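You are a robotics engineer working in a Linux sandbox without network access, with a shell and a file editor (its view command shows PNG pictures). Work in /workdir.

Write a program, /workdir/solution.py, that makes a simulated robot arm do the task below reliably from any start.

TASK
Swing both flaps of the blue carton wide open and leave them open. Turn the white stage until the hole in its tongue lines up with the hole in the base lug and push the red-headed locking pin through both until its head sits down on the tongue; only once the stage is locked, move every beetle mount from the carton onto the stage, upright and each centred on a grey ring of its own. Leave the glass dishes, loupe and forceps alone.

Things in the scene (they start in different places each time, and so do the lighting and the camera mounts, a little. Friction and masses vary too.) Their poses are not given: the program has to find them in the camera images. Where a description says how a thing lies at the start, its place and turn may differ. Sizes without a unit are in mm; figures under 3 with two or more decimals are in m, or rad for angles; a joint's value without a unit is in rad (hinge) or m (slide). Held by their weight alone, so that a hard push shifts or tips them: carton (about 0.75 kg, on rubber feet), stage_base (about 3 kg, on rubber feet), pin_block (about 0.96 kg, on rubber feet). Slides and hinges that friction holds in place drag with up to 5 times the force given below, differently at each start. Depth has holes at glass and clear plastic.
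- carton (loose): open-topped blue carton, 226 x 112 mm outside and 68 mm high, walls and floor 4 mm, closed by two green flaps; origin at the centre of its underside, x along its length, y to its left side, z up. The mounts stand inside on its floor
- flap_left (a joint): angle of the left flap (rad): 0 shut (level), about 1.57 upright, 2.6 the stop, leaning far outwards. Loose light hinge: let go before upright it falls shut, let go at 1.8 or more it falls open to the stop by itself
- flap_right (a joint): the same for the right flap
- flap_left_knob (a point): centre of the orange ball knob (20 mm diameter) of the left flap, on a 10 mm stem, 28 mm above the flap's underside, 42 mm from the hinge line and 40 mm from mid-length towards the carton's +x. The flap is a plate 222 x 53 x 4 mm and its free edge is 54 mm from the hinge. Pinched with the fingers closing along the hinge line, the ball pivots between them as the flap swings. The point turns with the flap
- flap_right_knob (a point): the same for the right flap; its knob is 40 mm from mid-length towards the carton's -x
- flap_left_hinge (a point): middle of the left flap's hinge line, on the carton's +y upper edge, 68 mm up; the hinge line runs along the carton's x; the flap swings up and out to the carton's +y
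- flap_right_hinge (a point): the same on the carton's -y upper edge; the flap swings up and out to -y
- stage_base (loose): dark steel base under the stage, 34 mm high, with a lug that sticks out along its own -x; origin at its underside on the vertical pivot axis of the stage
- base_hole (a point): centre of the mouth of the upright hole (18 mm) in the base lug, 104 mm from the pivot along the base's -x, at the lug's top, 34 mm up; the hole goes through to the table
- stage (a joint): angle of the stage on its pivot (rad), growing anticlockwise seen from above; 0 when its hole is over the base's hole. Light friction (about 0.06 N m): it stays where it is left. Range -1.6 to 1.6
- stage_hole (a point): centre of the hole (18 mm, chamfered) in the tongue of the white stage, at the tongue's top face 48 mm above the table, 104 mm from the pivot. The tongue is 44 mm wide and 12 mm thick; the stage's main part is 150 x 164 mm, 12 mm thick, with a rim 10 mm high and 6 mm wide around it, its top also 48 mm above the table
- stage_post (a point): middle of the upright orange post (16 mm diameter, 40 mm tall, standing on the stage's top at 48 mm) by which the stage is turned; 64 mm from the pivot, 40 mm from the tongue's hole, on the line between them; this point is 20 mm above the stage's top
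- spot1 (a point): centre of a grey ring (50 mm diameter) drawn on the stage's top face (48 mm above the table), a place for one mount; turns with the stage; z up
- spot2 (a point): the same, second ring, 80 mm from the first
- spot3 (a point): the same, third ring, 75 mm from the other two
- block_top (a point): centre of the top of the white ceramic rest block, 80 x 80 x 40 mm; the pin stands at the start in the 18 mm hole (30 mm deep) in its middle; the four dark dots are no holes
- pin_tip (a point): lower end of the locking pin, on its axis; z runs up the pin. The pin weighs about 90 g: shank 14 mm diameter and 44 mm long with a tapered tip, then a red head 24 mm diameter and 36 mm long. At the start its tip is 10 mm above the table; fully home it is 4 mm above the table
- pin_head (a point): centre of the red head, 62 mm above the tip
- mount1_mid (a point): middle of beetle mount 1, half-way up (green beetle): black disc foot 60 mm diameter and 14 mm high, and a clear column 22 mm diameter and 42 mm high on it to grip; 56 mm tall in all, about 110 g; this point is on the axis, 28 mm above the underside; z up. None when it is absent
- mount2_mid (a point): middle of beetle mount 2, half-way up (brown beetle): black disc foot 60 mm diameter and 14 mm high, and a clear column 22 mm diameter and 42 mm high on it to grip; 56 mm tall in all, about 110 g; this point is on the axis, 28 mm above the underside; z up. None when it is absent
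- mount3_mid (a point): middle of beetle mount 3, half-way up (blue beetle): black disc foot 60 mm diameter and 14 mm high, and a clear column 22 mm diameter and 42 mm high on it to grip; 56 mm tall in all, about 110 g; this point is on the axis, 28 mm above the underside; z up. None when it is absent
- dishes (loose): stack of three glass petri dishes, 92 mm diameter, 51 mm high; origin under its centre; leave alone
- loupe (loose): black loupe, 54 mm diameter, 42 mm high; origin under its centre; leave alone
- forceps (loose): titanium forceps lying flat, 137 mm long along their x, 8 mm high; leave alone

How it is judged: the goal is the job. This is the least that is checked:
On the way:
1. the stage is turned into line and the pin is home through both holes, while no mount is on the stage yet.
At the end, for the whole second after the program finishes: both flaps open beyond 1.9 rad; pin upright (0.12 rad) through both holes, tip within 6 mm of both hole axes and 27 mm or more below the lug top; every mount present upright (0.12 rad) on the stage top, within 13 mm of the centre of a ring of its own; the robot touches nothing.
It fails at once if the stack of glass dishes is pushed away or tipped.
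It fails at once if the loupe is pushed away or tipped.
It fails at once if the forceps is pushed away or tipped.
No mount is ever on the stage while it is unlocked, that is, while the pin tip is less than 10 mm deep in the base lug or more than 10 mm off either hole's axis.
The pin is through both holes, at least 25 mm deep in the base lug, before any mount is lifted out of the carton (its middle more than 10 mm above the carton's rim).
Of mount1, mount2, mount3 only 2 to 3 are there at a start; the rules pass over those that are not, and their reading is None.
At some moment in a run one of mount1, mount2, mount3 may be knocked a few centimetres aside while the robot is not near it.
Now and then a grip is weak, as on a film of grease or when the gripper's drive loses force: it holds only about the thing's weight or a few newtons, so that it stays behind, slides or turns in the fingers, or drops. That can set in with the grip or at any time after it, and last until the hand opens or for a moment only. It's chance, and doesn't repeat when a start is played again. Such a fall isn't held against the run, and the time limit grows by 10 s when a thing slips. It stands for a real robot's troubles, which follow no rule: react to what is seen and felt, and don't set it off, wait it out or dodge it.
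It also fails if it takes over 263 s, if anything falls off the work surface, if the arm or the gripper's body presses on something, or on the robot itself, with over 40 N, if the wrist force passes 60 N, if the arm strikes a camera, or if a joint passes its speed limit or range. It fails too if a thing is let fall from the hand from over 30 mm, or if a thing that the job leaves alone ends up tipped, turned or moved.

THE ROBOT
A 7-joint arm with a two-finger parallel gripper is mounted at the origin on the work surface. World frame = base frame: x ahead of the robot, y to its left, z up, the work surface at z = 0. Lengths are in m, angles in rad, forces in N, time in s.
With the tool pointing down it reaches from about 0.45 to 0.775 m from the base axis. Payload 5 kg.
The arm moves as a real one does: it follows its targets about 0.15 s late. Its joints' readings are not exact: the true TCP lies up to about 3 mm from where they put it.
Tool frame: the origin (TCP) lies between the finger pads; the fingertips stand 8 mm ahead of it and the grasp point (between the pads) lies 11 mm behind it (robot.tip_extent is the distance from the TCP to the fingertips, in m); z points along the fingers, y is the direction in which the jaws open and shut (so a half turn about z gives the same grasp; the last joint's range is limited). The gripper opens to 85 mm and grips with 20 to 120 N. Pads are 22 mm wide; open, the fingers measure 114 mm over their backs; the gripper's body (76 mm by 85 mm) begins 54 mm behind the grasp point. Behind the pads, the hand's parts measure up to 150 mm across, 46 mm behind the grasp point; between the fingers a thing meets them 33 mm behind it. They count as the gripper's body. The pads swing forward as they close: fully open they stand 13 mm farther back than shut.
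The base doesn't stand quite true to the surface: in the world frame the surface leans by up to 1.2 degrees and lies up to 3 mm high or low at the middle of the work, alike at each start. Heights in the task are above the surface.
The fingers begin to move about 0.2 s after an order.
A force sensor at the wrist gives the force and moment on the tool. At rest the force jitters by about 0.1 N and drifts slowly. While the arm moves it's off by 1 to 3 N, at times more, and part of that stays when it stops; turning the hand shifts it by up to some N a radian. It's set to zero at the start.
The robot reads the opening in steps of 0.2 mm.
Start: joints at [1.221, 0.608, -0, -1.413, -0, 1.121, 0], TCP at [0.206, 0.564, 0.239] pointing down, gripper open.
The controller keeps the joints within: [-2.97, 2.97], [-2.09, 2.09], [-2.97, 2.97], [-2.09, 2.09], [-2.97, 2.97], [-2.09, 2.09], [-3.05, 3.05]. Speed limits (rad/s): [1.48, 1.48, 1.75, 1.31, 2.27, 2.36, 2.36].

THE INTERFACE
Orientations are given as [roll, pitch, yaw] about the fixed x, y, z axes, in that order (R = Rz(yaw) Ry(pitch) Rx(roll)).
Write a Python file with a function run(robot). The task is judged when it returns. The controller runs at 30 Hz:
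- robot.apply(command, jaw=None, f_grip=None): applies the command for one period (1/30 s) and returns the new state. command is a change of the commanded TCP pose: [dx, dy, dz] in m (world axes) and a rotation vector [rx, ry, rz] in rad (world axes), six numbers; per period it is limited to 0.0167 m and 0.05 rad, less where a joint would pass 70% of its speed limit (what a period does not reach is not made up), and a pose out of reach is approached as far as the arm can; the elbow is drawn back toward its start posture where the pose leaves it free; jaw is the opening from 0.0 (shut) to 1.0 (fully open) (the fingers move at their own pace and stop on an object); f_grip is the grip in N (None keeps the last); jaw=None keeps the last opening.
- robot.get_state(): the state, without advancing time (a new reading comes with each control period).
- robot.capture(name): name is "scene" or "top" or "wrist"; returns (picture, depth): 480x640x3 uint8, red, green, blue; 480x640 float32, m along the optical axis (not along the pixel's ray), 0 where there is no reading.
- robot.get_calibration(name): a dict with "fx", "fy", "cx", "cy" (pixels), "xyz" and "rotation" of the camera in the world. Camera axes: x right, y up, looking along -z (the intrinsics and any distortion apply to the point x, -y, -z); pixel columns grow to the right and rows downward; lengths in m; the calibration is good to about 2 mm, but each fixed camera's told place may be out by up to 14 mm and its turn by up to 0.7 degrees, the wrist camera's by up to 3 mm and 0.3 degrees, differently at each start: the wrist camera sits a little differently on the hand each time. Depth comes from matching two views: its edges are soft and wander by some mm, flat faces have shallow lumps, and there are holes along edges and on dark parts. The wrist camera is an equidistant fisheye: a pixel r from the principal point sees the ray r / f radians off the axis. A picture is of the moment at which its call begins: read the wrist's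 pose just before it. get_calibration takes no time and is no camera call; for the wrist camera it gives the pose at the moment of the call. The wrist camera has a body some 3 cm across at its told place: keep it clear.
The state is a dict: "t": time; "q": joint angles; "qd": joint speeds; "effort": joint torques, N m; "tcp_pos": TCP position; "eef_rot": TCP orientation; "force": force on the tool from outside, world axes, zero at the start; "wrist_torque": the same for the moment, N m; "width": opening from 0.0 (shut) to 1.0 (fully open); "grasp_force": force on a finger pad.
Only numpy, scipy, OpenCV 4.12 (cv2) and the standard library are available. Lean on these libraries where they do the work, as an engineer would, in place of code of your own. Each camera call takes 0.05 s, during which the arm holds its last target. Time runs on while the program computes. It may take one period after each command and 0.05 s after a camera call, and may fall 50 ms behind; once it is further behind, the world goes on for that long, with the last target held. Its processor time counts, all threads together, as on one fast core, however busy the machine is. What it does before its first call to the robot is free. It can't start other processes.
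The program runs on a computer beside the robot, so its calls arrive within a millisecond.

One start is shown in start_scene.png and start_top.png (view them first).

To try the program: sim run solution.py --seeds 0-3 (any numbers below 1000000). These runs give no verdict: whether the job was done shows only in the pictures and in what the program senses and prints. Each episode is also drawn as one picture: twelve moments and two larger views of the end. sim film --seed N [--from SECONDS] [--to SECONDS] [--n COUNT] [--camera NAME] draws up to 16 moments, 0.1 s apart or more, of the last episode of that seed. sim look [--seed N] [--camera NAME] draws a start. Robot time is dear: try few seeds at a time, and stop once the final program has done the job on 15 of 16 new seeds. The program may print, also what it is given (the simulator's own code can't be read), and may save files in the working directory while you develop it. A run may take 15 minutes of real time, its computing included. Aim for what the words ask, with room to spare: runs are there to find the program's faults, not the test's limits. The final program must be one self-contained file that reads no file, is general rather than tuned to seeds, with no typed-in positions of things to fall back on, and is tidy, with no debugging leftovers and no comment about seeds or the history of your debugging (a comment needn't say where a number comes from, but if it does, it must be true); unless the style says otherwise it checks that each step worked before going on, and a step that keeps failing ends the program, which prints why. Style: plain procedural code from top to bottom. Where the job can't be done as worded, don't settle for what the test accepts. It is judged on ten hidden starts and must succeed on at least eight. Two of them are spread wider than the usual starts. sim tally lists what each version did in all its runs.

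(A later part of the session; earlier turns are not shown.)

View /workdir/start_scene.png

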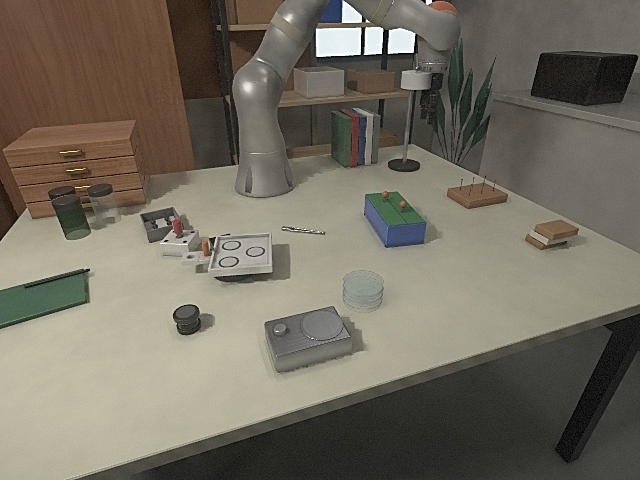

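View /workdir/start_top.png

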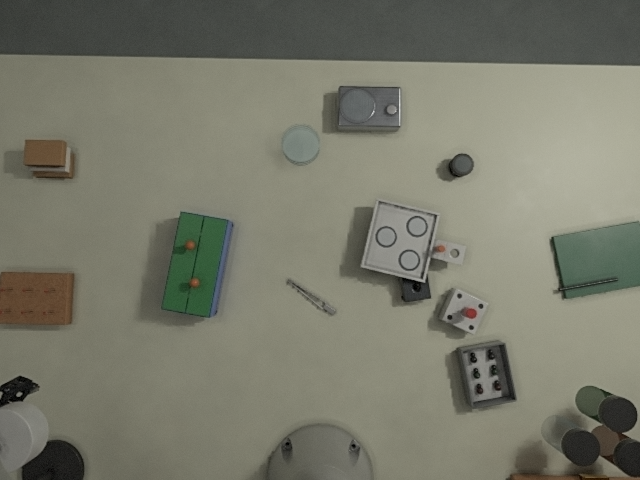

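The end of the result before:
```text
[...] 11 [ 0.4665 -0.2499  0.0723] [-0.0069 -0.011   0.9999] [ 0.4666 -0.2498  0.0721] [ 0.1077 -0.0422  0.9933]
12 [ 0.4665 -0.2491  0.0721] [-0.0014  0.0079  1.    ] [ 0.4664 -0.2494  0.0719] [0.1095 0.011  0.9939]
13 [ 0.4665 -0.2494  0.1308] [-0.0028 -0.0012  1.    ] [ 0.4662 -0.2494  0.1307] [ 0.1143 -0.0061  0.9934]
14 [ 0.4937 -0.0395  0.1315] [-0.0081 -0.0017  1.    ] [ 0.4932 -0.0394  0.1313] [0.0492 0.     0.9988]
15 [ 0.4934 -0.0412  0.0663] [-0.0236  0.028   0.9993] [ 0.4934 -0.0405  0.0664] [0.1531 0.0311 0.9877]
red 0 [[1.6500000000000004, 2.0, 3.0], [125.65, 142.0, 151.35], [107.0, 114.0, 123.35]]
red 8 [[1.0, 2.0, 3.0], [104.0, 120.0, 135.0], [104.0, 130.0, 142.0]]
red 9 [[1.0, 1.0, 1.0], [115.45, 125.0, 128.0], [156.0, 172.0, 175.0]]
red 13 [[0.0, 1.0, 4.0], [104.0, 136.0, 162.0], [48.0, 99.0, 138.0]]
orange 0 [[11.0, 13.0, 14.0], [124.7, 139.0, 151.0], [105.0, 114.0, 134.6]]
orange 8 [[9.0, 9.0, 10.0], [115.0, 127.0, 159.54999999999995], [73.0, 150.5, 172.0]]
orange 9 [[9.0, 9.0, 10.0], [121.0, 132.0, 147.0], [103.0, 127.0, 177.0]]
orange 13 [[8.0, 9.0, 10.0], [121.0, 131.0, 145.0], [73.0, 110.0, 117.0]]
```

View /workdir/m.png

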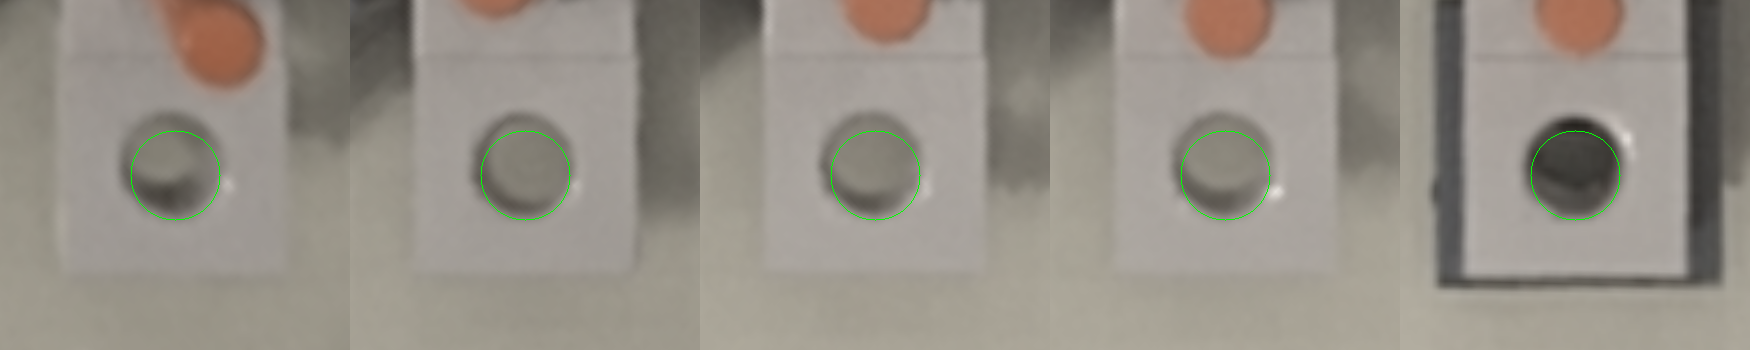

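```bash
cd /workdir; cat > solution.py <<'E'
"""Open the carton, lock the stage with the pin, and move the beetle mounts onto the stage's rings.

Positions are in the table frame: the world frame levelled so that the work surface is z = 0.
A hand pose is [x, y, z, yaw, tilt]. The wrist camera sits on the side that the yaw points to, and
the tilt leans the hand towards that side, about its closing axis.
A thing (pin or mount) is a centre and an upward axis; a held thing is the same in the tool frame.
"""
from itertools import permutations, product
from types import SimpleNamespace

import cv2
import numpy as np
from scipy import ndimage
from scipy.optimize import least_squares
from scipy.spatial.distance import cdist
from scipy.spatial.transform import Rotation

DT = 1 / 30
UP = np.array([0.0, 0.0, 1.0])
TRIES = 4

JAW_SPAN = 0.085
GRIP_FORCE = 45.0
YIELD = 0.001  # m/s per N
CAMERA_AHEAD = 0.077
SHOULDER_Z, WRIST_TO_TCP = 0.36, 0.291
MAX_TILT, MAX_TWIST = 0.9, 2.4
SAFE_Z, LOOK_Z = 0.15, 0.22

CARTON_HALF_WIDTH, CARTON_RIM, CARTON_SHEET = 0.056, 0.068, 0.004
KNOB = (0.040, 0.042, 0.028)  # along the hinge, in from it, above the flap's underside
FLAP_RELEASE, FLAP_STOP = 2.05, 2.6

STAGE_TOP, LUG_TOP, POST_TOP, BLOCK_TOP = 0.048, 0.034, 0.088, 0.040
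PIVOT_TO_HOLE, PIVOT_TO_POST, LUG_HALF_WIDTH = 0.104, 0.064, 0.028
RINGS = np.array([[-0.006, 0.040], [-0.006, -0.040], [0.058, 0.0]])  # the tongue points along -x
RING_TOLERANCE = 0.006

# Parts are cylinders: (offset along the axis, radius, half length). The first carries the centre.
HEAD, SHANK = (0.0, 0.012, 0.018), (-0.040, 0.007, 0.022)
FOOT, COLUMN = (0.0, 0.030, 0.007), (0.028, 0.011, 0.021)
PIN = SimpleNamespace(parts=(HEAD, SHANK), gripped=HEAD, grip_at=0.0, openings=(0.046, 0.036))
MOUNT = SimpleNamespace(parts=(FOOT, COLUMN), gripped=COLUMN, grip_at=0.033, openings=(0.040, 0.031))
HEAD_TO_TIP, TIP_HOME, TIP_IN_BLOCK = 0.062, 0.004, 0.010
MOUNT_CARRY_Z = 0.158


class StepFailed(Exception):
    """A step kept failing; the message says why."""


# ---------------------------------------------------------------- geometry

def heading(angle):
    return np.array([np.cos(angle), np.sin(angle)])


def bearing(vector):
    return np.arctan2(vector[1], vector[0])


def turned(points, angle):
    c, s = np.cos(angle), np.sin(angle)
    return np.asarray(points) @ np.array([[c, s], [-s, c]])


def wrapped(angle, period=2 * np.pi):
    return (angle + period / 2) % period - period / 2


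def apart(a, b):
    """Horizontal distance."""
    return np.linalg.norm(np.asarray(a)[..., :2] - np.asarray(b)[..., :2], axis=-1)


def lifted(xy, z):
    return np.concatenate([xy, np.full(xy.shape[:-1] + (1,), z)], axis=-1)


def level_grid(centre, half, cell, z):
    ticks = np.arange(-round(half / cell), round(half / cell) + 1) * cell
    return lifted(np.dstack(np.meshgrid(centre[0] + ticks, centre[1] + ticks, indexing="ij")), z)


def part_distance(points, thing, part):
    """Signed distance of points from the surface of one part of a thing."""
    offset, radius, half = part
    relative = points - thing.centre - offset * thing.axis
    along = relative @ thing.axis
    radial = np.linalg.norm(relative - along[:, None] * thing.axis, axis=1) - radius
    beyond = np.abs(along) - half
    return np.hypot(np.maximum(radial, 0), np.maximum(beyond, 0)) + np.minimum(np.maximum(radial, beyond), 0)


def fit_part(points, centre, axis, part):
    """The thing whose part fits the points best, starting from a guess; .support is the share it explains."""
    points = points[::1 + len(points) // 400].astype(float)
    sideways = np.linalg.svd(axis[None])[2][1:]

    def placed(x):
        direction = axis + x[3:] @ sideways / 30
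        return SimpleNamespace(centre=centre + x[:3] / 1000, axis=direction / np.linalg.norm(direction))

    fit = least_squares(lambda x: 1000 * part_distance(points, placed(x), part), np.full(5, 0.5),
                        loss="cauchy", max_nfev=40)
    thing = placed(fit.x)
    thing.support = np.mean(1 / (1 + fit.fun ** 2))
    return thing


def hand_rotation(pose):
    return Rotation.from_euler("xyz", [np.pi, pose[4], pose[3]])


def backed_off(pose, distance):
    return pose - np.r_[hand_rotation(pose).apply([0, 0, distance]), 0, 0]


def reachable(pose):
    """Whether the elbow and the last joint can give this pose."""
    span = np.linalg.norm(backed_off(pose, WRIST_TO_TCP)[:3] - SHOULDER_Z * UP)
    return 0.42 < span < 0.80 and abs(pose[3] - bearing(pose)) < MAX_TWIST


def yaw_choices(yaw, place, count):
    """So many evenly spaced yaws, each on the turn that suits the last joint at a place."""
    return bearing(place) + wrapped(yaw + 2 * np.pi * np.arange(count) / count - bearing(place))


def nearest_yaw(rig, yaw, place):
    """Of a yaw and its half turn, the one that is the least turn away."""
    choices = [y for y in yaw_choices(yaw, place, 2) if abs(y - bearing(place)) < MAX_TWIST - 0.3]
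    return min(choices, key=lambda y: abs(y - rig.pose[3]))


def clearance(pose, opening, obstacles):
    """Room between obstacle points and a box model of the hand, at a pose and on the way in to it."""
    jaw = opening / 2
    boxes = np.array([[[-0.011, jaw, -0.030], [0.011, jaw + 0.0145, 0.006]],  # pad
                      [[-0.014, jaw, -0.040], [0.014, jaw + 0.024, -0.029]],  # finger
                      [[-0.020, -1.0, -0.070], [0.020, jaw + 0.033, -0.039]],  # knuckles and palm
                      [[-0.040, -1.0, -0.170], [0.040, 0.062, -0.065]],  # body
                      [[0.040, -1.0, -0.160], [0.097, 0.030, -0.115]],  # camera
                      [[-0.065, -1.0, -0.350], [0.065, 0.065, -0.170]]])  # wrist
    boxes[:, 0, 2] -= 0.05
    local = (obstacles - pose[:3]) @ hand_rotation(pose).as_matrix()
    local[:, 1] = np.abs(local[:, 1])
    excess = np.maximum(boxes[:, :1] - local, local - boxes[:, 1:])
    distance = np.linalg.norm(np.maximum(excess, 0), axis=2) + np.minimum(excess.max(axis=2), 0)
    return np.sort(np.r_[distance.min(axis=0), np.ones(4)])[3]


def best_pose(options, obstacles):
    """Of (pose, opening, cost) options, the reachable one that best trades room against cost."""
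    best = None
    for pose, opening, cost in sorted(options, key=lambda option: option[2]):
        if best is not None and 10.0 - cost <= best.merit:
            break
        if reachable(pose) and reachable(backed_off(pose, 0.04)):
            room = clearance(pose, opening, obstacles)
            merit = 2000 * min(room, 0.003) + 500 * min(room, 0.008) - cost
            if best is None or merit > best.merit:
                best = SimpleNamespace(pose=pose, opening=opening, room=room, merit=merit)
    if best is None or best.room < -0.004:
        raise StepFailed("no pose of the hand is both within reach and clear of other things")
    return best


# ---------------------------------------------------------------- motion

def hand_now(rig):
    """Measured TCP position and rotation."""
    state = rig.robot.get_state()
    return (rig.table.inv().apply(state["tcp_pos"] - rig.origin),
            rig.table.inv() * Rotation.from_euler("xyz", state["eef_rot"]))


def sync(rig):
    """Take the measured pose of the resting arm as the commanded one."""
    position, rig.rotation = hand_now(rig)
    closing, fingers = rig.rotation.apply([[0, 1, 0], [0, 0, 1]])
    yaw = rig.pose[3] + wrapped(bearing(closing) + np.pi / 2 - rig.pose[3])
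    rig.pose = np.r_[position, yaw, np.arctan2(-fingers[:2] @ heading(yaw), -fingers[2])]


def gripping(state):
    return 0.012 < state["width"] * JAW_SPAN < 0.029


def step(rig, pose):
    """Command a pose for one period, and note where the fingers last held something."""
    rotation = hand_rotation(pose)
    change = np.array([pose[:3] - rig.pose[:3], (rotation * rig.rotation.inv()).as_rotvec()])
    rig.pose, rig.rotation = np.array(pose), rotation
    state = rig.robot.apply(rig.table.apply(change).ravel())
    if gripping(state):
        rig.last_grip = hand_now(rig)[0]
    return state


def resting_force(rig):
    return np.mean([step(rig, rig.pose)["force"] for _ in range(3)], axis=0)


def settle(rig):
    """Wait until the TCP has come to rest."""
    track = []
    while len(track) < 30 and (len(track) < 6 or np.ptp(track[-3:], axis=0).max() > 0.0001):
        track.append(step(rig, rig.pose)["tcp_pos"])


def halt(rig):
    """Pull the command back to where the lagging arm really is."""
    start, target = rig.pose, np.r_[hand_now(rig)[0], rig.pose[3:]]
    count = 1 + int(np.linalg.norm(target - start) / 0.008)
    for i in range(1, count + 1):
        step(rig, start + (target - start) * i / count)


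def follow(rig, path, seconds, limit=20.0, slack=np.inf, rest=None):
    """Follow path(0..1) smoothly, yielding to forces beyond the slack; False if one passes the limit."""
    rest = rig.robot.get_state()["force"] if rest is None else rest
    count = max(3, int(np.ceil(seconds / DT)))
    shift = np.zeros(5)
    for i in range(1, count + 1):
        force = step(rig, path((1 - np.cos(np.pi * i / count)) / 2) + shift)["force"] - rest
        size = np.linalg.norm(force)
        if size > limit:
            halt(rig)
            return False
        if size > slack:
            shift[:3] += force / size * (size - slack) * YIELD * DT
    return True


def glide(rig, pose, speed=0.25):
    start, change = rig.pose, pose - rig.pose
    length = np.linalg.norm(change[:3])
    seconds = max(length / speed, np.sqrt(length / 0.3), abs(change[3]) / 0.85 + abs(change[4]) / 0.6)
    return follow(rig, lambda s: start + s * change, seconds)


def move(rig, pose, speed=0.25):
    """Move through free space and come to rest at the pose; False if blocked or out of reach."""
    for _ in range(3):
        free = glide(rig, pose, speed)
        settle(rig)
        sync(rig)
        if not free:
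            return False
        error = np.abs(rig.pose - pose)
        if error[:3].max() < 0.0005 and error[3:].max() < 0.005:
            return True
    return False


def at_height(pose, z):
    return np.r_[pose[:2], z, pose[3:]]


def rise(rig, z):
    if rig.pose[2] < z - 0.001:
        glide(rig, at_height(rig.pose, z), 0.15)


def travel(rig, pose, height=SAFE_Z):
    """Go to a pose by way of a safe height."""
    rise(rig, height)
    if pose[2] < height - 0.001 and not move(rig, at_height(pose, height)):
        return False
    return move(rig, pose)


def creep(rig, pose, speed):
    """Go straight to a pose slowly and stop at the first touch; returns its force, or None without one."""
    rest = resting_force(rig)
    start, change = rig.pose, np.r_[pose[:3] - rig.pose[:3], 0, 0]
    count = 1 + int(np.linalg.norm(change) / speed / DT)
    for i in range(1, count + 6):
        force = step(rig, start + change * min(i / count, 1.0))["force"] - rest
        if np.linalg.norm(force) > 4.0 + 50 * speed:
            halt(rig)
            return force
    return None


def order_jaw(rig, opening, force=None):
    return rig.robot.apply(np.zeros(6), jaw=opening / JAW_SPAN, f_grip=force)


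def set_jaw(rig, opening, force=None):
    """Order an opening and wait until the fingers stop; returns the state."""
    states = [order_jaw(rig, opening, force)]
    while len(states) < 75 and (len(states) < 12 or np.ptp([s["width"] for s in states[-4:]]) > 0.003):
        states.append(step(rig, rig.pose))
    return states[-1]


def let_go(rig, opening):
    """Open the fingers and back away along them."""
    set_jaw(rig, opening)
    glide(rig, backed_off(rig.pose, 0.04), 0.1)


# ---------------------------------------------------------------- cameras

def pixel_rays(robot, name):
    """Camera-frame ray of every pixel, scaled to unit depth."""
    cal = robot.get_calibration(name)
    row, col = np.mgrid[:480, :640]
    x, y = (col - cal["cx"]) / cal["fx"], (row - cal["cy"]) / cal["fy"]
    r = np.hypot(x, y) + 1e-9
    stretch = np.tan(r) / r if name == "wrist" else 1.0
    return np.dstack([x * stretch, -y * stretch, -np.ones_like(x)]).astype(np.float32)


def fit_table(points):
    """Unit normal of the work surface and its height at the frame's origin."""
    points = points[(np.abs(points[:, 2]) < 0.03) & (apart(points, [0.5, 0.0]) < 0.7)]
    if len(points) < 500:
        return UP, 0.0
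    basis = lifted(points[:, :2], 1.0)
    plane = np.array([0.0, 0.0, np.median(points[:, 2])])
    for band in (0.015, 0.008, 0.004, 0.003, 0.002):
        near = np.abs(basis @ plane - points[:, 2]) < band
        plane = np.linalg.lstsq(basis[near], points[near, 2], rcond=None)[0]
    normal = np.r_[-plane[:2], 1.0]
    return normal / np.linalg.norm(normal), plane[2]


def look(rig, name="wrist"):
    """Take a picture and a point cloud, with the camera's pose levelled against the table it sees."""
    cal = rig.robot.get_calibration(name)
    tcp, hand = hand_now(rig)
    rgb, depth = rig.robot.capture(name)
    eye = rig.table.inv().apply(cal["xyz"] - rig.origin)
    rotation = rig.table.inv() * Rotation.from_euler("xyz", cal["rotation"])
    if name == "wrist":
        eye += hand.apply(rig.camera_shift)
    local = rig.rays[name] * depth[..., None]
    normal, height = fit_table(rotation.apply(local[::5, ::5][depth[::5, ::5] > 0]) + eye)
    eye[2] = normal @ (eye - height * UP)
    matrix = (Rotation.from_rotvec(np.cross(normal, UP)) * rotation).as_matrix()
    points = local @ matrix.T.astype(np.float32) + eye.astype(np.float32)
    points[depth <= 0] = np.nan
    rgb = cv2.GaussianBlur(rgb, (0, 0), 0.7)
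    return SimpleNamespace(name=name, cal=cal, eye=eye, matrix=matrix, rays=rig.rays[name], rgb=rgb,
                           hsv=cv2.cvtColor(rgb, cv2.COLOR_RGB2HSV), points=points,
                           normal=normal, height=height, tcp=tcp, hand=hand)


def viewpoint(place, yaw, z=LOOK_Z):
    """Pose that puts the camera over a place, as nearly as the arm's reach allows."""
    yaw = bearing(place) + np.clip(yaw - bearing(place), 0.3 - MAX_TWIST, MAX_TWIST - 0.3)
    xy = place[:2] - (CAMERA_AHEAD - 0.015) * heading(yaw)
    return np.r_[xy * np.clip(np.hypot(*xy), 0.43, 0.74) / np.hypot(*xy), z, yaw, 0.0]


def look_at(rig, place, yaw=None, z=LOOK_Z):
    travel(rig, viewpoint(place, rig.pose[3] if yaw is None else yaw, z))
    return look(rig)


def search_views(rig, place):
    """Wide views of a place and then of its surroundings."""
    for shift in ([0, 0], [0.15, 0], [-0.15, 0], [0, 0.3], [0, -0.3]):
        yield look_at(rig, place[:2] + shift, bearing(place[:2] + shift), 0.30)


def sample(view, image, points):
    """Values of a picture at a two-dimensional array of points in space."""
    local = (points - view.eye) @ view.matrix
    x, y, z = local[..., 0], -local[..., 1], -local[..., 2]
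    r = np.hypot(x, y) + 1e-12
    scale = np.arctan2(r, z) / r if view.name == "wrist" else 1 / z
    col = view.cal["cx"] + view.cal["fx"] * scale * x
    row = view.cal["cy"] + view.cal["fy"] * scale * y
    return cv2.remap(image.astype(np.float32), col.astype(np.float32), row.astype(np.float32), cv2.INTER_LINEAR)


def cast(view, mask, z):
    """Where the rays of some pixels meet a height."""
    rays = view.rays[mask] @ view.matrix.T
    return view.eye + rays * ((z - view.eye[2]) / rays[:, 2:])


def grown(mask, pixels):
    return cv2.dilate(mask.astype(np.uint8), np.ones((2 * pixels + 1,) * 2, np.uint8)) > 0


def shrunk(mask, pixels):
    return ~grown(~mask, pixels)


def colour_mask(view, name):
    low, high, saturation = {"green": (40, 90, 55), "orange": (6, 20, 85), "red": (-10, 6, 85)}[name]
    hue = (view.hsv[..., 0].astype(np.int16) - low) % 180
    return (hue < high - low) & (view.hsv[..., 1] > saturation) & (view.hsv[..., 2] > 25)


def hand_mask(view):
    return grown(view.points[..., 2] > view.tcp[2] - 0.02, 6)


def glass_mask(view):
    """The larger holes in the depth picture, which is where clear things are."""
    return grown(shrunk(np.isnan(view.points[..., 2]), 3), 3)


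def blobs(mask, least):
    """Connected regions of at least so many cells, largest first."""
    _, labels, stats, _ = cv2.connectedComponentsWithStats(mask.astype(np.uint8))
    areas = stats[:, cv2.CC_STAT_AREA]
    return [labels == i for i in np.argsort(-areas) if i > 0 and areas[i] >= least]


def correlate(image, template, method):
    padded = cv2.copyMakeBorder(image.astype(np.float32), *[len(template) // 2] * 4, cv2.BORDER_REPLICATE)
    return cv2.matchTemplate(padded, template.astype(np.float32), method)


def peaks(score, grid, least, spacing):
    """Places of the local maxima of a score map, best first."""
    found = []
    rows, cols = np.nonzero((score >= least) & (score == ndimage.maximum_filter(score, 9)))
    for place in grid[rows, cols, :2][np.argsort(-score[rows, cols])][:50]:
        if all(apart(place, other) > spacing for other in found):
            found.append(place)
    return found


def obstacles_near(rig, view, place, radius, mounts=()):
    """Points of whatever stands around a place, with the clear things filled in."""
    points = view.points[::2, ::2][~hand_mask(view)[::2, ::2]]
    points = points[(points[:, 2] > 0.004) | (apart(points, place) < 0.05)]
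    columns = [level_grid(m.centre, 0.009, 0.003, m.centre[2] + COLUMN[0] + COLUMN[2]).reshape(-1, 3)
               for m in mounts if m.axis[2] > 0.9 and apart(m.centre, place) > 0.02]
    points = np.vstack([points, rig.glass, *columns])
    points = points[apart(points, place) < radius]
    return points[np.unique(np.round(points / 0.003) @ [1e6, 1e3, 1], return_index=True)[1]]


# ---------------------------------------------------------------- carton

def find_shut_carton(view, centre, half, cell):
    """Centre and yaw of the shut carton, from its green flaps."""
    top = CARTON_RIM + CARTON_SHEET
    grid = level_grid(centre, half, cell, top)
    green = colour_mask(view, "green") & ~(np.abs(view.points[..., 2] - top) > 0.015)
    mask = ndimage.binary_closing(sample(view, green, grid) > 0.5, iterations=round(0.006 / cell))
    for blob in blobs(mask, 0.012 / cell ** 2):
        middle, size, angle = cv2.minAreaRect(grid[blob][:, :2].astype(np.float32) * 1000)
        if abs(max(size) - 222) < 20 and abs(min(size) - 110) < 20:
            yaw = np.radians(angle) + (np.pi / 2 if size[1] > size[0] else 0.0)
            return SimpleNamespace(centre=np.array(middle) / 1000, yaw=wrapped(yaw, np.pi))
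    raise StepFailed("the shut carton is not to be seen")


def flap_point(carton, side, angle, along, inward, above):
    """A point fixed to a flap (side +1 left, -1 right) when it stands at an angle."""
    across, z = turned([inward, above], angle)
    xy = carton.centre + turned([side * along, side * (CARTON_HALF_WIDTH - across)], carton.yaw)
    return np.r_[xy, CARTON_RIM + z]


def find_knob(view, carton, side):
    """Centre of the knob of a shut flap."""
    expected = flap_point(carton, side, 0.0, *KNOB)
    grid = level_grid(expected, 0.03, 0.0005, expected[2])
    found = blobs(sample(view, colour_mask(view, "orange"), grid) > 0.5, 300)
    if not found:
        raise StepFailed("a flap is neither open nor shut with its knob in view")
    middle, _ = cv2.minEnclosingCircle(grid[found[0]][:, :2].astype(np.float32) * 1000)
    return np.r_[np.array(middle) / 1000, expected[2]]


def flap_is_open(view, carton, side):
    """Whether the flap's plate is seen where it lies at its stop."""
    places = np.array([[flap_point(carton, side, FLAP_STOP, along, inward, 0.0)
                        for along in np.linspace(-0.07, 0.07, 9)] for inward in (0.025, 0.035, 0.045)])
    return np.mean(np.abs(sample(view, view.points[..., 2], places) - places[..., 2]) < 0.012) > 0.5


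def swing_flap(rig, carton, side, knob, yaw):
    """Pinch the knob and carry it round the hinge until the flap leans outwards."""
    outward = side * heading(carton.yaw + np.pi / 2)
    offset = knob - flap_point(carton, side, 0.0, *KNOB)
    away = np.r_[0.012 * outward, 0.045, 0.0, 0.0]

    def path(s):
        return backed_off(np.r_[flap_point(carton, side, s * FLAP_RELEASE, *KNOB) + offset, yaw, s * lean], -0.005)

    for lean in np.array([0.2, 0.1, 0.0]) * np.sign(outward @ heading(yaw)):
        if reachable(path(1.0) + away):
            break
    order_jaw(rig, 0.045)
    glide(rig, backed_off(path(0.0), 0.04))
    if move(rig, path(0.0), 0.1):
        rest = resting_force(rig)
        if gripping(set_jaw(rig, 0.0, 20.0)):
            follow(rig, path, 2.8, 18.0, 2.5, rest)
            settle(rig)
    set_jaw(rig, 0.045)
    glide(rig, rig.pose + away, 0.12)


def open_flaps(rig, carton):
    """Open both flaps; returns the carton as measured from close by, and a view into it."""
    yaw = nearest_yaw(rig, carton.yaw + np.pi / 2, carton.centre)
    view = look_at(rig, carton.centre, yaw)
    carton = find_shut_carton(view, carton.centre, 0.17, 0.001)
    for side in (1, -1):
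        for _ in range(TRIES):
            swing_flap(rig, carton, side, find_knob(view, carton, side), yaw)
            view = look_at(rig, carton.centre, yaw)
            if flap_is_open(view, carton, side):
                break
            print("The flap did not stay open.")
        else:
            raise StepFailed("a flap does not stay open")
    return carton, view


# ---------------------------------------------------------------- stage

def find_stage(view, centre, half, cell):
    """Pivot, yaw and features of the empty stage, from its three rings and the post."""
    grid = level_grid(centre, half, cell, STAGE_TOP)
    radius = apart(level_grid([0, 0], 0.029, cell, 0.0), [0, 0])
    template = np.clip((np.abs(radius - 0.023) - 0.002) / cell + 0.5, 0, 1)
    score = correlate(sample(view, view.rgb[..., 1], grid), template, cv2.TM_CCOEFF_NORMED)
    orange, model = colour_mask(view, "orange"), RINGS - RINGS.mean(axis=0)
    best, most = None, 0.1
    for rings in map(np.array, permutations(peaks(score, grid, 0.35, 0.03)[:8], 3)):
        seen = rings - rings.mean(axis=0)
        yaw = np.angle(np.vdot(model @ [1, 1j], seen @ [1, 1j]))
        if np.abs(turned(model, yaw) - seen).max() > 0.006:
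            continue
        pivot = np.mean(rings - turned(RINGS, yaw), axis=0)
        post = pivot - PIVOT_TO_POST * heading(yaw)
        share = sample(view, orange, level_grid(post, 0.008, 0.002, POST_TOP - 0.005)).mean()
        if share > most:
            best, most = SimpleNamespace(pivot=pivot, yaw=yaw, rings=rings, post=post,
                                         hole=pivot - PIVOT_TO_HOLE * heading(yaw)), share
    if best is None:
        raise StepFailed("the stage is not to be seen")
    return best


def calibrate(rig, stage):
    """See the rings with the hand turned both ways, to get the table frame and the wrist camera's offset."""
    middle = stage.rings.mean(axis=0)
    views, middles = [], []
    for turn in (np.pi / 2, -np.pi / 2):
        travel(rig, np.r_[middle, 0.24, bearing(middle) + turn, 0.0])
        views.append(look(rig))
        middles.append(find_stage(views[-1], middle, 0.11, 0.0005).rings.mean(axis=0))
    rig.camera_shift = views[0].hand.inv().apply(np.r_[middles[1] - middles[0], 0.0] / 2)
    height = np.mean([view.height - view.normal[:2] @ middle for view in views])
    rig.table = Rotation.from_rotvec(np.cross(UP, np.mean([view.normal for view in views], axis=0)))
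    rig.origin = np.r_[middle, height] - rig.table.apply(np.r_[middle, 0.0])
    sync(rig)


def find_lug(view, stage):
    """Rough yaw of the base, from the points at the height of its lug."""
    points = view.points[np.abs(view.points[..., 2] - LUG_TOP) < 0.002]
    points = points[np.abs(apart(points, stage.pivot) - 0.118) < 0.012]
    angles = bearing(turned(stage.pivot - points[:, :2], -stage.yaw).T)
    options = np.arange(-1.7, 1.7, 0.01)
    support = (np.abs(angles - options[:, None]) < 0.24).sum(axis=1)
    if support.max() < 30:
        raise StepFailed("the base lug is not to be seen")
    return stage.yaw + np.median(options[support >= 0.97 * support.max()])


def refine_lug(view, stage, yaw):
    """Yaw of the base, from the side edges of its dark lug against the table."""
    options = yaw + np.arange(-0.12, 0.12, 0.002)
    along = np.linspace(-0.128, -0.095, 23)
    brightness = np.log(view.rgb[..., 0] + 10.0)

    def strip(across):
        line = np.c_[along, np.full_like(along, across)]
        return sample(view, brightness, lifted(np.array([stage.pivot + turned(line, o) for o in options]), LUG_TOP))

    contrast = sum(np.tanh(strip(side * (LUG_HALF_WIDTH + 0.001)) - strip(side * (LUG_HALF_WIDTH - 0.001)))
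                   for side in (1, -1))
    return options[np.argmax(ndimage.gaussian_filter1d(contrast.mean(axis=1), 2))]


def turn_stage(rig, stage, turn):
    """Hold the post and carry it round the pivot."""
    yaw = nearest_yaw(rig, stage.yaw + turn / 2, stage.post) - turn / 2

    def path(s):
        return np.r_[stage.pivot - PIVOT_TO_POST * heading(stage.yaw + s * turn), 0.075, yaw + s * turn, 0.0]

    order_jaw(rig, 0.040)
    glide(rig, backed_off(path(0.0), 0.045))
    if move(rig, path(0.0), 0.1):
        rest = resting_force(rig)
        if gripping(set_jaw(rig, 0.0, 30.0)):
            follow(rig, path, 0.6 + 1.8 * abs(turn), 25.0, 7.0, rest)
            settle(rig)
    let_go(rig, 0.040)


def align_stage(rig, stage):
    """Turn the stage until its hole is over the lug's; returns the stage and the last view of it."""
    view = look_at(rig, stage.pivot, bearing(stage.pivot), 0.24)
    stage = find_stage(view, stage.pivot, 0.13, 0.0007)
    base_yaw = find_lug(view, stage)
    for attempt in range(TRIES + 1):
        view = look_at(rig, stage.pivot, wrapped(base_yaw))
        stage = find_stage(view, stage.pivot, 0.12, 0.0005)
        base_yaw = refine_lug(view, stage, base_yaw)
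        turn = wrapped(base_yaw - stage.yaw)
        if abs(turn) * PIVOT_TO_HOLE < 0.0015:
            return stage, view
        if attempt < TRIES:
            turn_stage(rig, stage, turn)
    raise StepFailed("the stage does not come into line with the lug")


# ---------------------------------------------------------------- finding the pin and the mounts

def red_points(view, place, radius, margin):
    """Points of the largest red patch near a place."""
    near = (apart(view.points, place) < radius) & (view.points[..., 2] > 0.003)
    red = cv2.medianBlur(colour_mask(view, "red").astype(np.uint8), 3) > 0
    found = blobs(shrunk(red, margin) & near, 8)
    return view.points[found[0]] if found else np.empty((0, 3))


def find_pin(view, place, radius, axis=None):
    """The pin near a place, or None; its axis is searched for unless a guess is given."""
    points = red_points(view, place, radius, 2)
    if len(points) < 60:
        return None
    middle = np.median(points, axis=0)
    inward = (middle - view.eye) / np.linalg.norm(middle - view.eye)
    guesses = [UP] + [np.r_[heading(a), 0.0] for a in np.arange(4) * np.pi / 4] if axis is None else [axis]
    pin = max((fit_part(points, middle + 0.01 * inward, guess, HEAD) for guess in guesses), key=lambda p: p.support)
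    if axis is None:
        around = view.points[apart(view.points, pin.centre) < 0.07]
        around = around[around[:, 2] > 0.005]
        ends = [SimpleNamespace(centre=pin.centre, axis=sign * pin.axis) for sign in (1, -1)]
        pin = max(ends, key=lambda p: np.sum(np.abs(part_distance(around, p, SHANK)) < 0.0025) + 30 * p.axis[2])
    return pin


def locate_pin(rig, place, yaw):
    """A view from above the pin and the pin in it, searching around the place if need be."""
    view = look_at(rig, place, yaw, 0.20)
    pin = find_pin(view, place, 0.06)
    if pin is not None:
        return view, pin
    for wide in search_views(rig, place):
        points = red_points(wide, place, 0.45, 1)
        if len(points):
            view = look_at(rig, np.median(points, axis=0), None, 0.20)
            pin = find_pin(view, np.median(points, axis=0), 0.08)
            if pin is not None:
                return view, pin
    raise StepFailed("the pin is not to be seen")


def column_share(view, mount):
    """How much of a mount's column shows as clear."""
    spots = mount.centre + np.outer(np.linspace(0.025, 0.044, 6), mount.axis)
    spread = np.linalg.svd(mount.axis[None])[2][1:] * 0.005
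    return sample(view, np.isnan(view.points[..., 2]), spots[:, None] + np.vstack([spread, -spread])).mean()


def standing_mounts(view, place, half):
    """Upright mounts on the table, in the carton or on the stage, from their feet's flat tops."""
    radius = apart(level_grid([0, 0], 0.036, 0.001, 0.0), [0, 0])
    disc = (radius > COLUMN[1] + 0.003) & (radius < FOOT[1])
    template = (disc - 1.0 * ((radius >= FOOT[1]) & (radius < 0.036))) / disc.sum()
    mounts = []
    for floor in (STAGE_TOP, CARTON_SHEET, 0.0):
        grid = level_grid(place, half, 0.001, floor + 2 * FOOT[2])
        above = sample(view, view.points[..., 2], grid) - grid[..., 2]
        evidence = 1.0 * (np.abs(above) < 0.006) - (above < -0.008)
        for xy in peaks(correlate(evidence, template, cv2.TM_CCORR), grid, 0.6, 0.05):
            mount = SimpleNamespace(centre=np.r_[xy, floor + FOOT[2]], axis=UP)
            top = above[(np.abs(apart(grid, xy) - 0.02) < 0.005) & (above < 0.015)]
            flat = len(top) > 100 and np.mean(np.abs(top) < 0.002) > 0.65
            if flat and column_share(view, mount) > 0.7 and all(apart(xy, m.centre) > 0.05 for m in mounts):
                mounts.append(mount)
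    return mounts


def fallen_mounts(rig, view, place, half, standing):
    """Mounts that lie or lean: a clear patch of a column's size with a dark disc that fits its end."""
    hand, table = hand_mask(view), np.abs(view.points[..., 2]) < 0.003
    dark = (view.hsv[..., 2] < 0.65 * np.median(view.hsv[..., 2][table])) & (view.hsv[..., 2] * (view.hsv[..., 1] / 255) < 22)
    solid = view.points[dark & ~hand & (view.points[..., 2] > 0.007)]
    for mount in standing:
        solid = solid[part_distance(solid, mount, FOOT) > 0.004]
    mounts = []
    for blob in blobs(glass_mask(view) & ~hand, 120):
        border = view.points[..., 2][grown(blob, 6) & ~blob & ~hand]
        column = cast(view, blob, np.nanmedian(border) + 0.02).mean(axis=0)
        area = blob.sum() * (np.linalg.norm(column - view.eye) / view.cal["fx"]) ** 2
        points = solid[apart(solid, column) < 0.06]
        if (not apart(column, place) < half or area > 0.0022 or len(points) < 100
                or np.any(apart(rig.glass, column) < 0.012)
                or any(apart(m.centre, column) < 0.02 for m in standing + mounts)):
            continue
        fits = []
        for angle, rise_of_axis in product(np.arange(8) * np.pi / 4, (-0.4, 0.8)):
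            axis = np.r_[heading(angle) * np.sqrt(1 - rise_of_axis ** 2), rise_of_axis]
            guess = SimpleNamespace(centre=column - COLUMN[0] * axis, axis=axis)
            fits.append((np.sum(part_distance(points, guess, FOOT) < 0.01), guess))
        fits = [fit_part(points, g.centre, g.axis, FOOT) for _, g in sorted(fits, key=lambda f: -f[0])[:8]]
        fits = [m for m in fits if column_share(view, m) > 0.7 and m.support * len(points) > 0.3 * blob.sum()]
        if fits:
            mounts.append(max(fits, key=lambda m: m.support))
    return mounts


def find_mounts(rig, view, place, half):
    standing = standing_mounts(view, place, half)
    return standing + fallen_mounts(rig, view, place, half, standing)


def locate_dropped_mount(rig, place, is_lost):
    """A view from above a lost mount, all the mounts in it, and that mount."""
    for wide in search_views(rig, place):
        for seen in filter(is_lost, find_mounts(rig, wide, wide.eye, 0.35)):
            view = look_at(rig, seen.centre)
            mounts = find_mounts(rig, view, seen.centre, 0.12)
            for mount in filter(is_lost, mounts):
                return view, mounts, mount
    raise StepFailed("a mount is missing and is not to be seen")


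# ---------------------------------------------------------------- handling the pin and the mounts

def lean_in_hand(held):
    """Angle of a held thing's axis towards the camera side; slight readings are taken as noise."""
    lean = np.arctan2(held.axis[0], -held.axis[2])
    return lean if abs(lean) > 0.04 else 0.0


def pose_for(held, centre, yaw, tilt):
    """Hand pose that puts the centre of a held thing at a point."""
    pose = np.r_[centre, yaw, tilt]
    return pose - np.r_[hand_rotation(pose).apply(held.centre), 0, 0]


def in_hand(thing, tcp, hand):
    return SimpleNamespace(centre=hand.inv().apply(thing.centre - tcp), axis=hand.inv().apply(thing.axis))


def see_held(rig, kind, held, view=None):
    """How the thing now lies in the fingers, or None if it is gone."""
    if not gripping(rig.robot.get_state()):
        return None
    view = view or look(rig)
    if kind is PIN:
        pin = find_pin(view, view.tcp, 0.05, view.hand.apply(held.axis))
        return held if pin is None else in_hand(pin, view.tcp, view.hand)
    if abs(lean_in_hand(held)) > 0.5:
        return held
    local = view.hand.inv().apply(view.points[apart(view.points, view.tcp) < 0.05] - view.tcp)
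    radius = apart(local, held.centre)
    top = local[(radius > 0.015) & (radius < 0.026) & (local[:, 0] > 0) & (np.abs(local[:, 2] - 0.034) < 0.022)]
    if len(top) < 100:
        return held
    top = top[::1 + len(top) // 400] * 1000
    plane = least_squares(lambda p: lifted(top[:, :2], 1.0) @ p - top[:, 2], [0, 0, np.median(top[:, 2])], loss="cauchy").x
    axis = np.r_[plane[0], 0.0, -1.0] / np.hypot(plane[0], 1.0)
    return SimpleNamespace(centre=(plane[2] / 1000 * axis[2] - FOOT[2]) * axis, axis=axis)


def plan_grasp(rig, kind, thing, obstacles):
    """Grasp with room around it that is as nearly along the thing's axis as can be."""
    point = thing.centre + kind.grip_at * thing.axis
    slant = np.arccos(np.clip(thing.axis[2], -1, 1))
    options = []
    if slant < 0.3:
        for yaw, opening in product(yaw_choices(rig.pose[3], point, 32), kind.openings):
            cost = 0.7 * abs(yaw - rig.pose[3]) + 150 * (kind.openings[0] - opening) + 15 * max(slant - 0.1, 0)
            options.append((np.r_[point, yaw, 0.0], opening, cost))
    if slant > 0.1:
        for yaw, tilt, lift, opening in product(yaw_choices(bearing(thing.axis), point, 2), (MAX_TILT, 0.75, 0.55, 0.3, 0.0),
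                                                (0.0, 0.003, 0.006), kind.openings):
            tilt = min(tilt, slant)
            cost = 0.3 * abs(yaw - rig.pose[3]) + 150 * (kind.openings[0] - opening) + 6 * (slant - tilt) + 700 * lift
            options.append((np.r_[point + lift * UP, yaw, tilt * np.sign(thing.axis[:2] @ heading(yaw))], opening, cost))
    return best_pose(options, obstacles[part_distance(obstacles, thing, kind.gripped) > 0.007])


def pick_up(rig, kind, thing, view, mounts=()):
    """Grasp a thing and lift it a little; returns it as held, or None with the hand open and clear."""
    radius = 0.10 if thing.axis[2] > 0.95 else 0.25
    plan = plan_grasp(rig, kind, thing, obstacles_near(rig, view, thing.centre, radius, mounts))
    order_jaw(rig, plan.opening)
    if not travel(rig, backed_off(plan.pose, 0.04)):
        return None
    if kind is MOUNT and thing.axis[2] > 0.95 and column_share(look(rig), thing) < 0.6:
        print("The mount is no longer where it was seen.")
        return None
    if creep(rig, plan.pose, 0.035 if plan.room > 0.005 else 0.012) is not None:
        short = np.linalg.norm(rig.pose[:3] - plan.pose[:3])
        move(rig, backed_off(rig.pose, 0.003))
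        if short > 0.007:
            print("The fingers met something on the way in.")
            let_go(rig, plan.opening)
            return None
    close = find_pin(look(rig), thing.centre, 0.04, thing.axis) if kind is PIN else None
    if close is not None and apart(close.centre, thing.centre) < 0.006:
        move(rig, rig.pose + np.r_[close.centre[:2] - thing.centre[:2], 0, 0, 0])
        thing = close
    grasp = rig.pose
    held = in_hand(thing, grasp[:3], hand_rotation(grasp))
    held.centre[1] = 0.0
    state = set_jaw(rig, 0.0, GRIP_FORCE)
    if gripping(state) and state["grasp_force"] > GRIP_FORCE / 2:
        held = see_held(rig, kind, held)
        if held is not None and move(rig, at_height(grasp, grasp[2] + 0.015), 0.05):
            now = see_held(rig, kind, held)
            if now is not None and np.linalg.norm(now.centre - held.centre) < 0.004:
                now.opening = plan.opening
                return now
        if gripping(rig.robot.get_state()):
            creep(rig, grasp, 0.01)
    print("The grip did not hold.")
    let_go(rig, plan.opening)
    return None


def free_spot(rig, view, place):
    """A place on the bare table, well within reach, with as much room as is needed."""
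    grid = level_grid(place, 0.3, 0.003, 0.0)
    bare = np.abs(cv2.medianBlur(np.nan_to_num(view.points[..., 2], nan=1.0), 5)) < 0.003
    room = ndimage.distance_transform_edt(np.pad(sample(view, bare, grid) > 0.5, 1))[1:-1, 1:-1] * 0.003
    merit = np.minimum(room, 0.09) - 0.1 * apart(grid, place) - np.maximum(np.abs(apart(grid, [0, 0]) - 0.58) - 0.11, 0)
    best = np.unravel_index(np.argmax(merit), merit.shape)
    if room[best] < 0.04:
        raise StepFailed("there is no free place on the table to set a thing down")
    return grid[best][:2]


def set_aside(rig, kind, held, view, mounts=()):
    """Set a thing down on the bare table: a mount on its foot if it can be, else lying across the arm."""
    spot = free_spot(rig, view, rig.pose[:2])
    lean = lean_in_hand(held)
    stands = kind is MOUNT and abs(lean) < MAX_TILT + 0.6
    tilt = np.clip(-lean, -MAX_TILT, MAX_TILT) if stands else rig.pose[4]
    slant = lean + tilt
    height = max(radius * abs(np.sin(slant)) + half * abs(np.cos(slant)) - offset * np.cos(slant)
                 for offset, radius, half in kind.parts)
    options = [(pose_for(held, np.r_[spot, height], yaw, tilt), held.opening,
                4 * abs(np.cos(yaw - bearing(spot))) + 0.3 * abs(yaw - rig.pose[3]))
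               for yaw in yaw_choices(bearing(spot), spot, 12)]
    obstacles = obstacles_near(rig, view, spot, 0.25, mounts)
    plan = best_pose(options, obstacles[obstacles[:, 2] > 0.004])
    if travel(rig, at_height(plan.pose, 0.085), 0.17) and gripping(rig.robot.get_state()):
        creep(rig, at_height(plan.pose, plan.pose[2] - 0.005), 0.01)
    let_go(rig, held.opening + 0.01)


def insert_pin(rig, held, hole, mouth, tip_depth, obstacles, yaw, carry_tip):
    """Carry the pin to a hole and push it in; returns it as still held if it jams, else None."""
    seat = np.r_[hole, tip_depth + HEAD_TO_TIP]
    options = [(pose_for(held, seat, y, -lean_in_hand(held)), held.opening, abs(y - yaw))
               for y in yaw_choices(yaw, hole, 16)]
    pose = best_pose(options, obstacles[apart(obstacles, hole) > 0.018]).pose
    carry = pose[2] + carry_tip - tip_depth
    travel(rig, at_height(pose, carry), carry)
    opening = held.opening
    for _ in range(3):
        held = see_held(rig, PIN, held)
        if held is None or abs(lean_in_hand(held)) > MAX_TILT + 0.05:
            break
        pose = pose_for(held, seat, pose[3], -lean_in_hand(held))
        if abs(pose[4] - rig.pose[4]) > 0.1:
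            travel(rig, at_height(pose, rig.pose[2]), rig.pose[2])
        move(rig, at_height(pose, pose[2] + mouth - tip_depth + 0.006), 0.05)
        for _ in range(5):
            if not gripping(rig.robot.get_state()):
                break
            force = creep(rig, at_height(rig.pose, pose[2] + 0.004), 0.012)
            if force is None or np.hypot(*force[:2]) < 0.8:
                break
            move(rig, rig.pose + np.r_[0.001 * force[:2] / np.hypot(*force[:2]), 0.002, 0, 0])
        if rig.pose[2] < pose[2] + 0.006:
            creep(rig, at_height(rig.pose, pose[2] - 0.004), 0.005)
        held = see_held(rig, PIN, held)
        if held is None or (rig.pose[:3] + rig.rotation.apply(held.centre))[2] < seat[2] + 0.012:
            let_go(rig, opening)
            return None
        print("The pin did not go in.")
        move(rig, at_height(rig.pose, carry), 0.05)
    if held is None:
        print("The pin was dropped.")
        order_jaw(rig, opening)
        return None
    held.opening = opening
    return held


def pin_is_home(pin, stage):
    return (pin.axis[2] > np.cos(0.15) and apart(pin.centre, stage.hole) < 0.009
            and abs(pin.centre[2] - TIP_HOME - HEAD_TO_TIP) < 0.0025)


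def passes_near(start, end, place):
    return apart(np.linspace(start[:2], end[:2], 100), place).min() < 0.025


def lock_stage(rig, stage, place):
    """Line the stage up and put the pin through both holes; returns the locked stage."""
    stage, stage_view = align_stage(rig, stage)
    view, pin = locate_pin(rig, place, wrapped(stage.yaw))
    block, block_view = pin.centre[:2], view
    for _ in range(2 * TRIES):
        held = pick_up(rig, PIN, pin, view)
        place = pin.centre if held is None else None
        if held is not None and abs(lean_in_hand(held)) <= MAX_TILT:
            direct = pin.axis[2] > 0.95 and not passes_near(pin.centre, stage.hole, stage.post)
            held = insert_pin(rig, held, stage.hole, STAGE_TOP, TIP_HOME, obstacles_near(rig, stage_view, stage.hole, 0.25),
                              wrapped(stage.yaw), 0.068 if direct else 0.11)
            if held is not None and abs(lean_in_hand(held)) <= MAX_TILT:
                around = obstacles_near(rig, block_view, block, 0.25)
                held = insert_pin(rig, held, block, BLOCK_TOP, TIP_IN_BLOCK, around, rig.pose[3], 0.11)
                if held is None:
                    place = rig.last_grip
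                    stage, stage_view = align_stage(rig, stage)
        if held is not None:
            set_aside(rig, PIN, held, view)
        view, pin = locate_pin(rig, rig.last_grip if place is None else place, wrapped(stage.yaw))
        if pin_is_home(pin, stage):
            return find_stage(look_at(rig, stage.pivot, wrapped(stage.yaw)), stage.pivot, 0.12, 0.0005)
    raise StepFailed("the pin does not go home")


def free_rings(stage, mounts):
    return [ring for ring in stage.rings if all(apart(m.centre, ring) > 2 * FOOT[1] + 0.004 for m in mounts)]


def stand_on_ring(rig, held, stage, carton_side):
    """Carry a mount to the stage and stand it on a free ring; False if there is none or the mount is askew."""
    middle = stage.rings.mean(axis=0)
    travel(rig, viewpoint(middle, rig.pose[3], MOUNT_CARRY_Z), MOUNT_CARRY_Z)
    view = look(rig)
    opening, held = held.opening, see_held(rig, MOUNT, held, view)
    if held is not None:
        rings = free_rings(stage, [m for m in standing_mounts(view, middle, 0.11) if m.centre[2] > STAGE_TOP])
        if not rings or abs(lean_in_hand(held)) > 0.4:
            return False
        centre = np.r_[max(rings, key=lambda ring: apart(ring, carton_side)), STAGE_TOP + FOOT[2]]
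        pose = pose_for(held, centre, rig.pose[3], -lean_in_hand(held))
        travel(rig, at_height(pose, pose[2] + 0.028), MOUNT_CARRY_Z)
        held = see_held(rig, MOUNT, held)
    if held is None:
        print("The mount was dropped.")
        order_jaw(rig, opening)
        return True
    pose = pose_for(held, centre, rig.pose[3], -lean_in_hand(held))
    move(rig, at_height(pose, pose[2] + 0.02))
    if creep(rig, at_height(pose, pose[2] + 0.004), 0.018) is None:
        creep(rig, at_height(pose, pose[2] - 0.005), 0.006)
    let_go(rig, opening)
    return True


def move_mounts(rig, carton, stage, total):
    """Keep fetching whichever mount is not on a ring until all of them are seen there."""
    middle = stage.rings.mean(axis=0)

    def off_ring(mount):
        return not (mount.axis[2] > np.cos(0.06) and abs(mount.centre[2] - STAGE_TOP - FOOT[2]) < 0.002
                    and apart(stage.rings, mount.centre).min() < RING_TOLERANCE)

    for _ in range(3 * TRIES + 1):
        view = look_at(rig, middle, wrapped(stage.yaw) if abs(rig.pose[4]) > 0.1 else None)
        mounts = find_mounts(rig, view, middle, 0.13)
        strays = list(filter(off_ring, mounts))
        seated = len(mounts) - len(strays)
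        if seated >= total:
            return
        if not strays:
            view = look_at(rig, carton.centre)
            mounts = find_mounts(rig, view, carton.centre, 0.13)
            strays = sorted(filter(off_ring, mounts), key=lambda m: -m.axis[2])
            total = max(total, min(seated + len(strays), len(RINGS)))
        if strays:
            mount = strays[0]
        else:
            view, mounts, mount = locate_dropped_mount(rig, rig.lost_at, off_ring)
        held = pick_up(rig, MOUNT, mount, view, mounts)
        if held is not None and (abs(lean_in_hand(held)) > 0.3 or not stand_on_ring(rig, held, stage, carton.centre)):
            set_aside(rig, MOUNT, held, view, mounts)
    raise StepFailed("the mounts do not all come to stand on their rings")


# ---------------------------------------------------------------- the job

def run(robot):
    cv2.setNumThreads(1)
    rig = SimpleNamespace(robot=robot, table=Rotation.identity(), origin=np.zeros(3), camera_shift=np.zeros(3),
                          pose=np.zeros(5), rotation=None, last_grip=None, glass=None,
                          rays={name: pixel_rays(robot, name) for name in ("top", "wrist")})
    sync(rig)
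    try:
        overview, ahead = look(rig, "top"), np.array([0.6, 0.0])
        rig.glass = cast(overview, glass_mask(overview), 0.051)
        carton = find_shut_carton(overview, ahead, 0.6, 0.002)
        stage = find_stage(overview, ahead, 0.5, 0.002)
        head = red_points(overview, ahead, 0.6, 0)
        if not len(head):
            raise StepFailed("the pin is not to be seen")

        calibrate(rig, stage)

        carton, view = open_flaps(rig, carton)
        total = max(2, len(standing_mounts(view, carton.centre, 0.13)))
        print(f"Both flaps are open; the carton holds {total} mounts.")

        stage = lock_stage(rig, stage, np.median(head, axis=0))
        print("The stage is locked.")

        move_mounts(rig, carton, stage, total)
        print("Every mount stands on a ring.")
    except StepFailed as reason:
        print(f"Stopped: {reason}.")
E
sed -i 's/locate_dropped_mount(rig, rig.lost_at, off_ring)/locate_dropped_mount(rig, (middle + carton.centre) \/ 2, off_ring)/' solution.py
cat > hook.py <<'E'
def wrap(n,fmt):
    f=getattr(S,n)
    def g(*a,**k):
        r=f(*a,**k); m=fmt(a,r)
        if m is not None: pr(n,m)
        return r
    setattr(S,n,g)
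T=lambda t: None if t is None else f"{np.round(t.centre*1000,1)}{np.round(t.axis,2)}"
wrap('find_mounts',lambda a,r:[T(m) for m in r])
wrap('locate_pin',lambda a,r:T(r[1]))
wrap('see_held',lambda a,r:f"{T(r)} F={robot.get_state()['grasp_force']:.0f}")
wrap('best_pose',lambda a,r:f"{r.pose} open {r.opening} room {r.room:.4f}")
wrap('creep',lambda a,r:None if r is None else f"{r.round(1)} short {1000*(a[0].pose[2]-a[1][2]):.1f}")
wrap('refine_lug',lambda a,r:f"{a[2]:.3f}->{r:.3f} stage {a[1].yaw:.3f} {a[1].pivot}")
wrap('move',lambda a,r:None if r else f"FAILED {a[1]} at {a[0].pose}")
wrap('follow',lambda a,r:None if r else f"BLOCKED at {a[0].pose}")
wrap('move_mounts',lambda a,r:f"rings {(a[2].rings*1000).round(1).tolist()}")
import os
if os.path.exists('/workdir/fault.py'): exec(open('/workdir/fault.py').read(),dict(S=S,robot=robot,np=np,pr=pr,R=R,key=key))
E
python3 -c "
from u import *
l,v=load('650d')
rig=N(glass=S.cast(v[0],S.glass_mask(v[0]),.051))
print(len(rig.glass)); print(np.median(S.red_points(v[0],[.6,0],.6,0),0))
for i in (5,8,15): print(S.find_mounts(rig,v[i],np.array([.6,.2]),.35))
for i in (8,9,10,15): print(S.find_pin(v[i],np.array([.47,-.2]),.3))
"; sim run dev.py --seeds 1-2
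```

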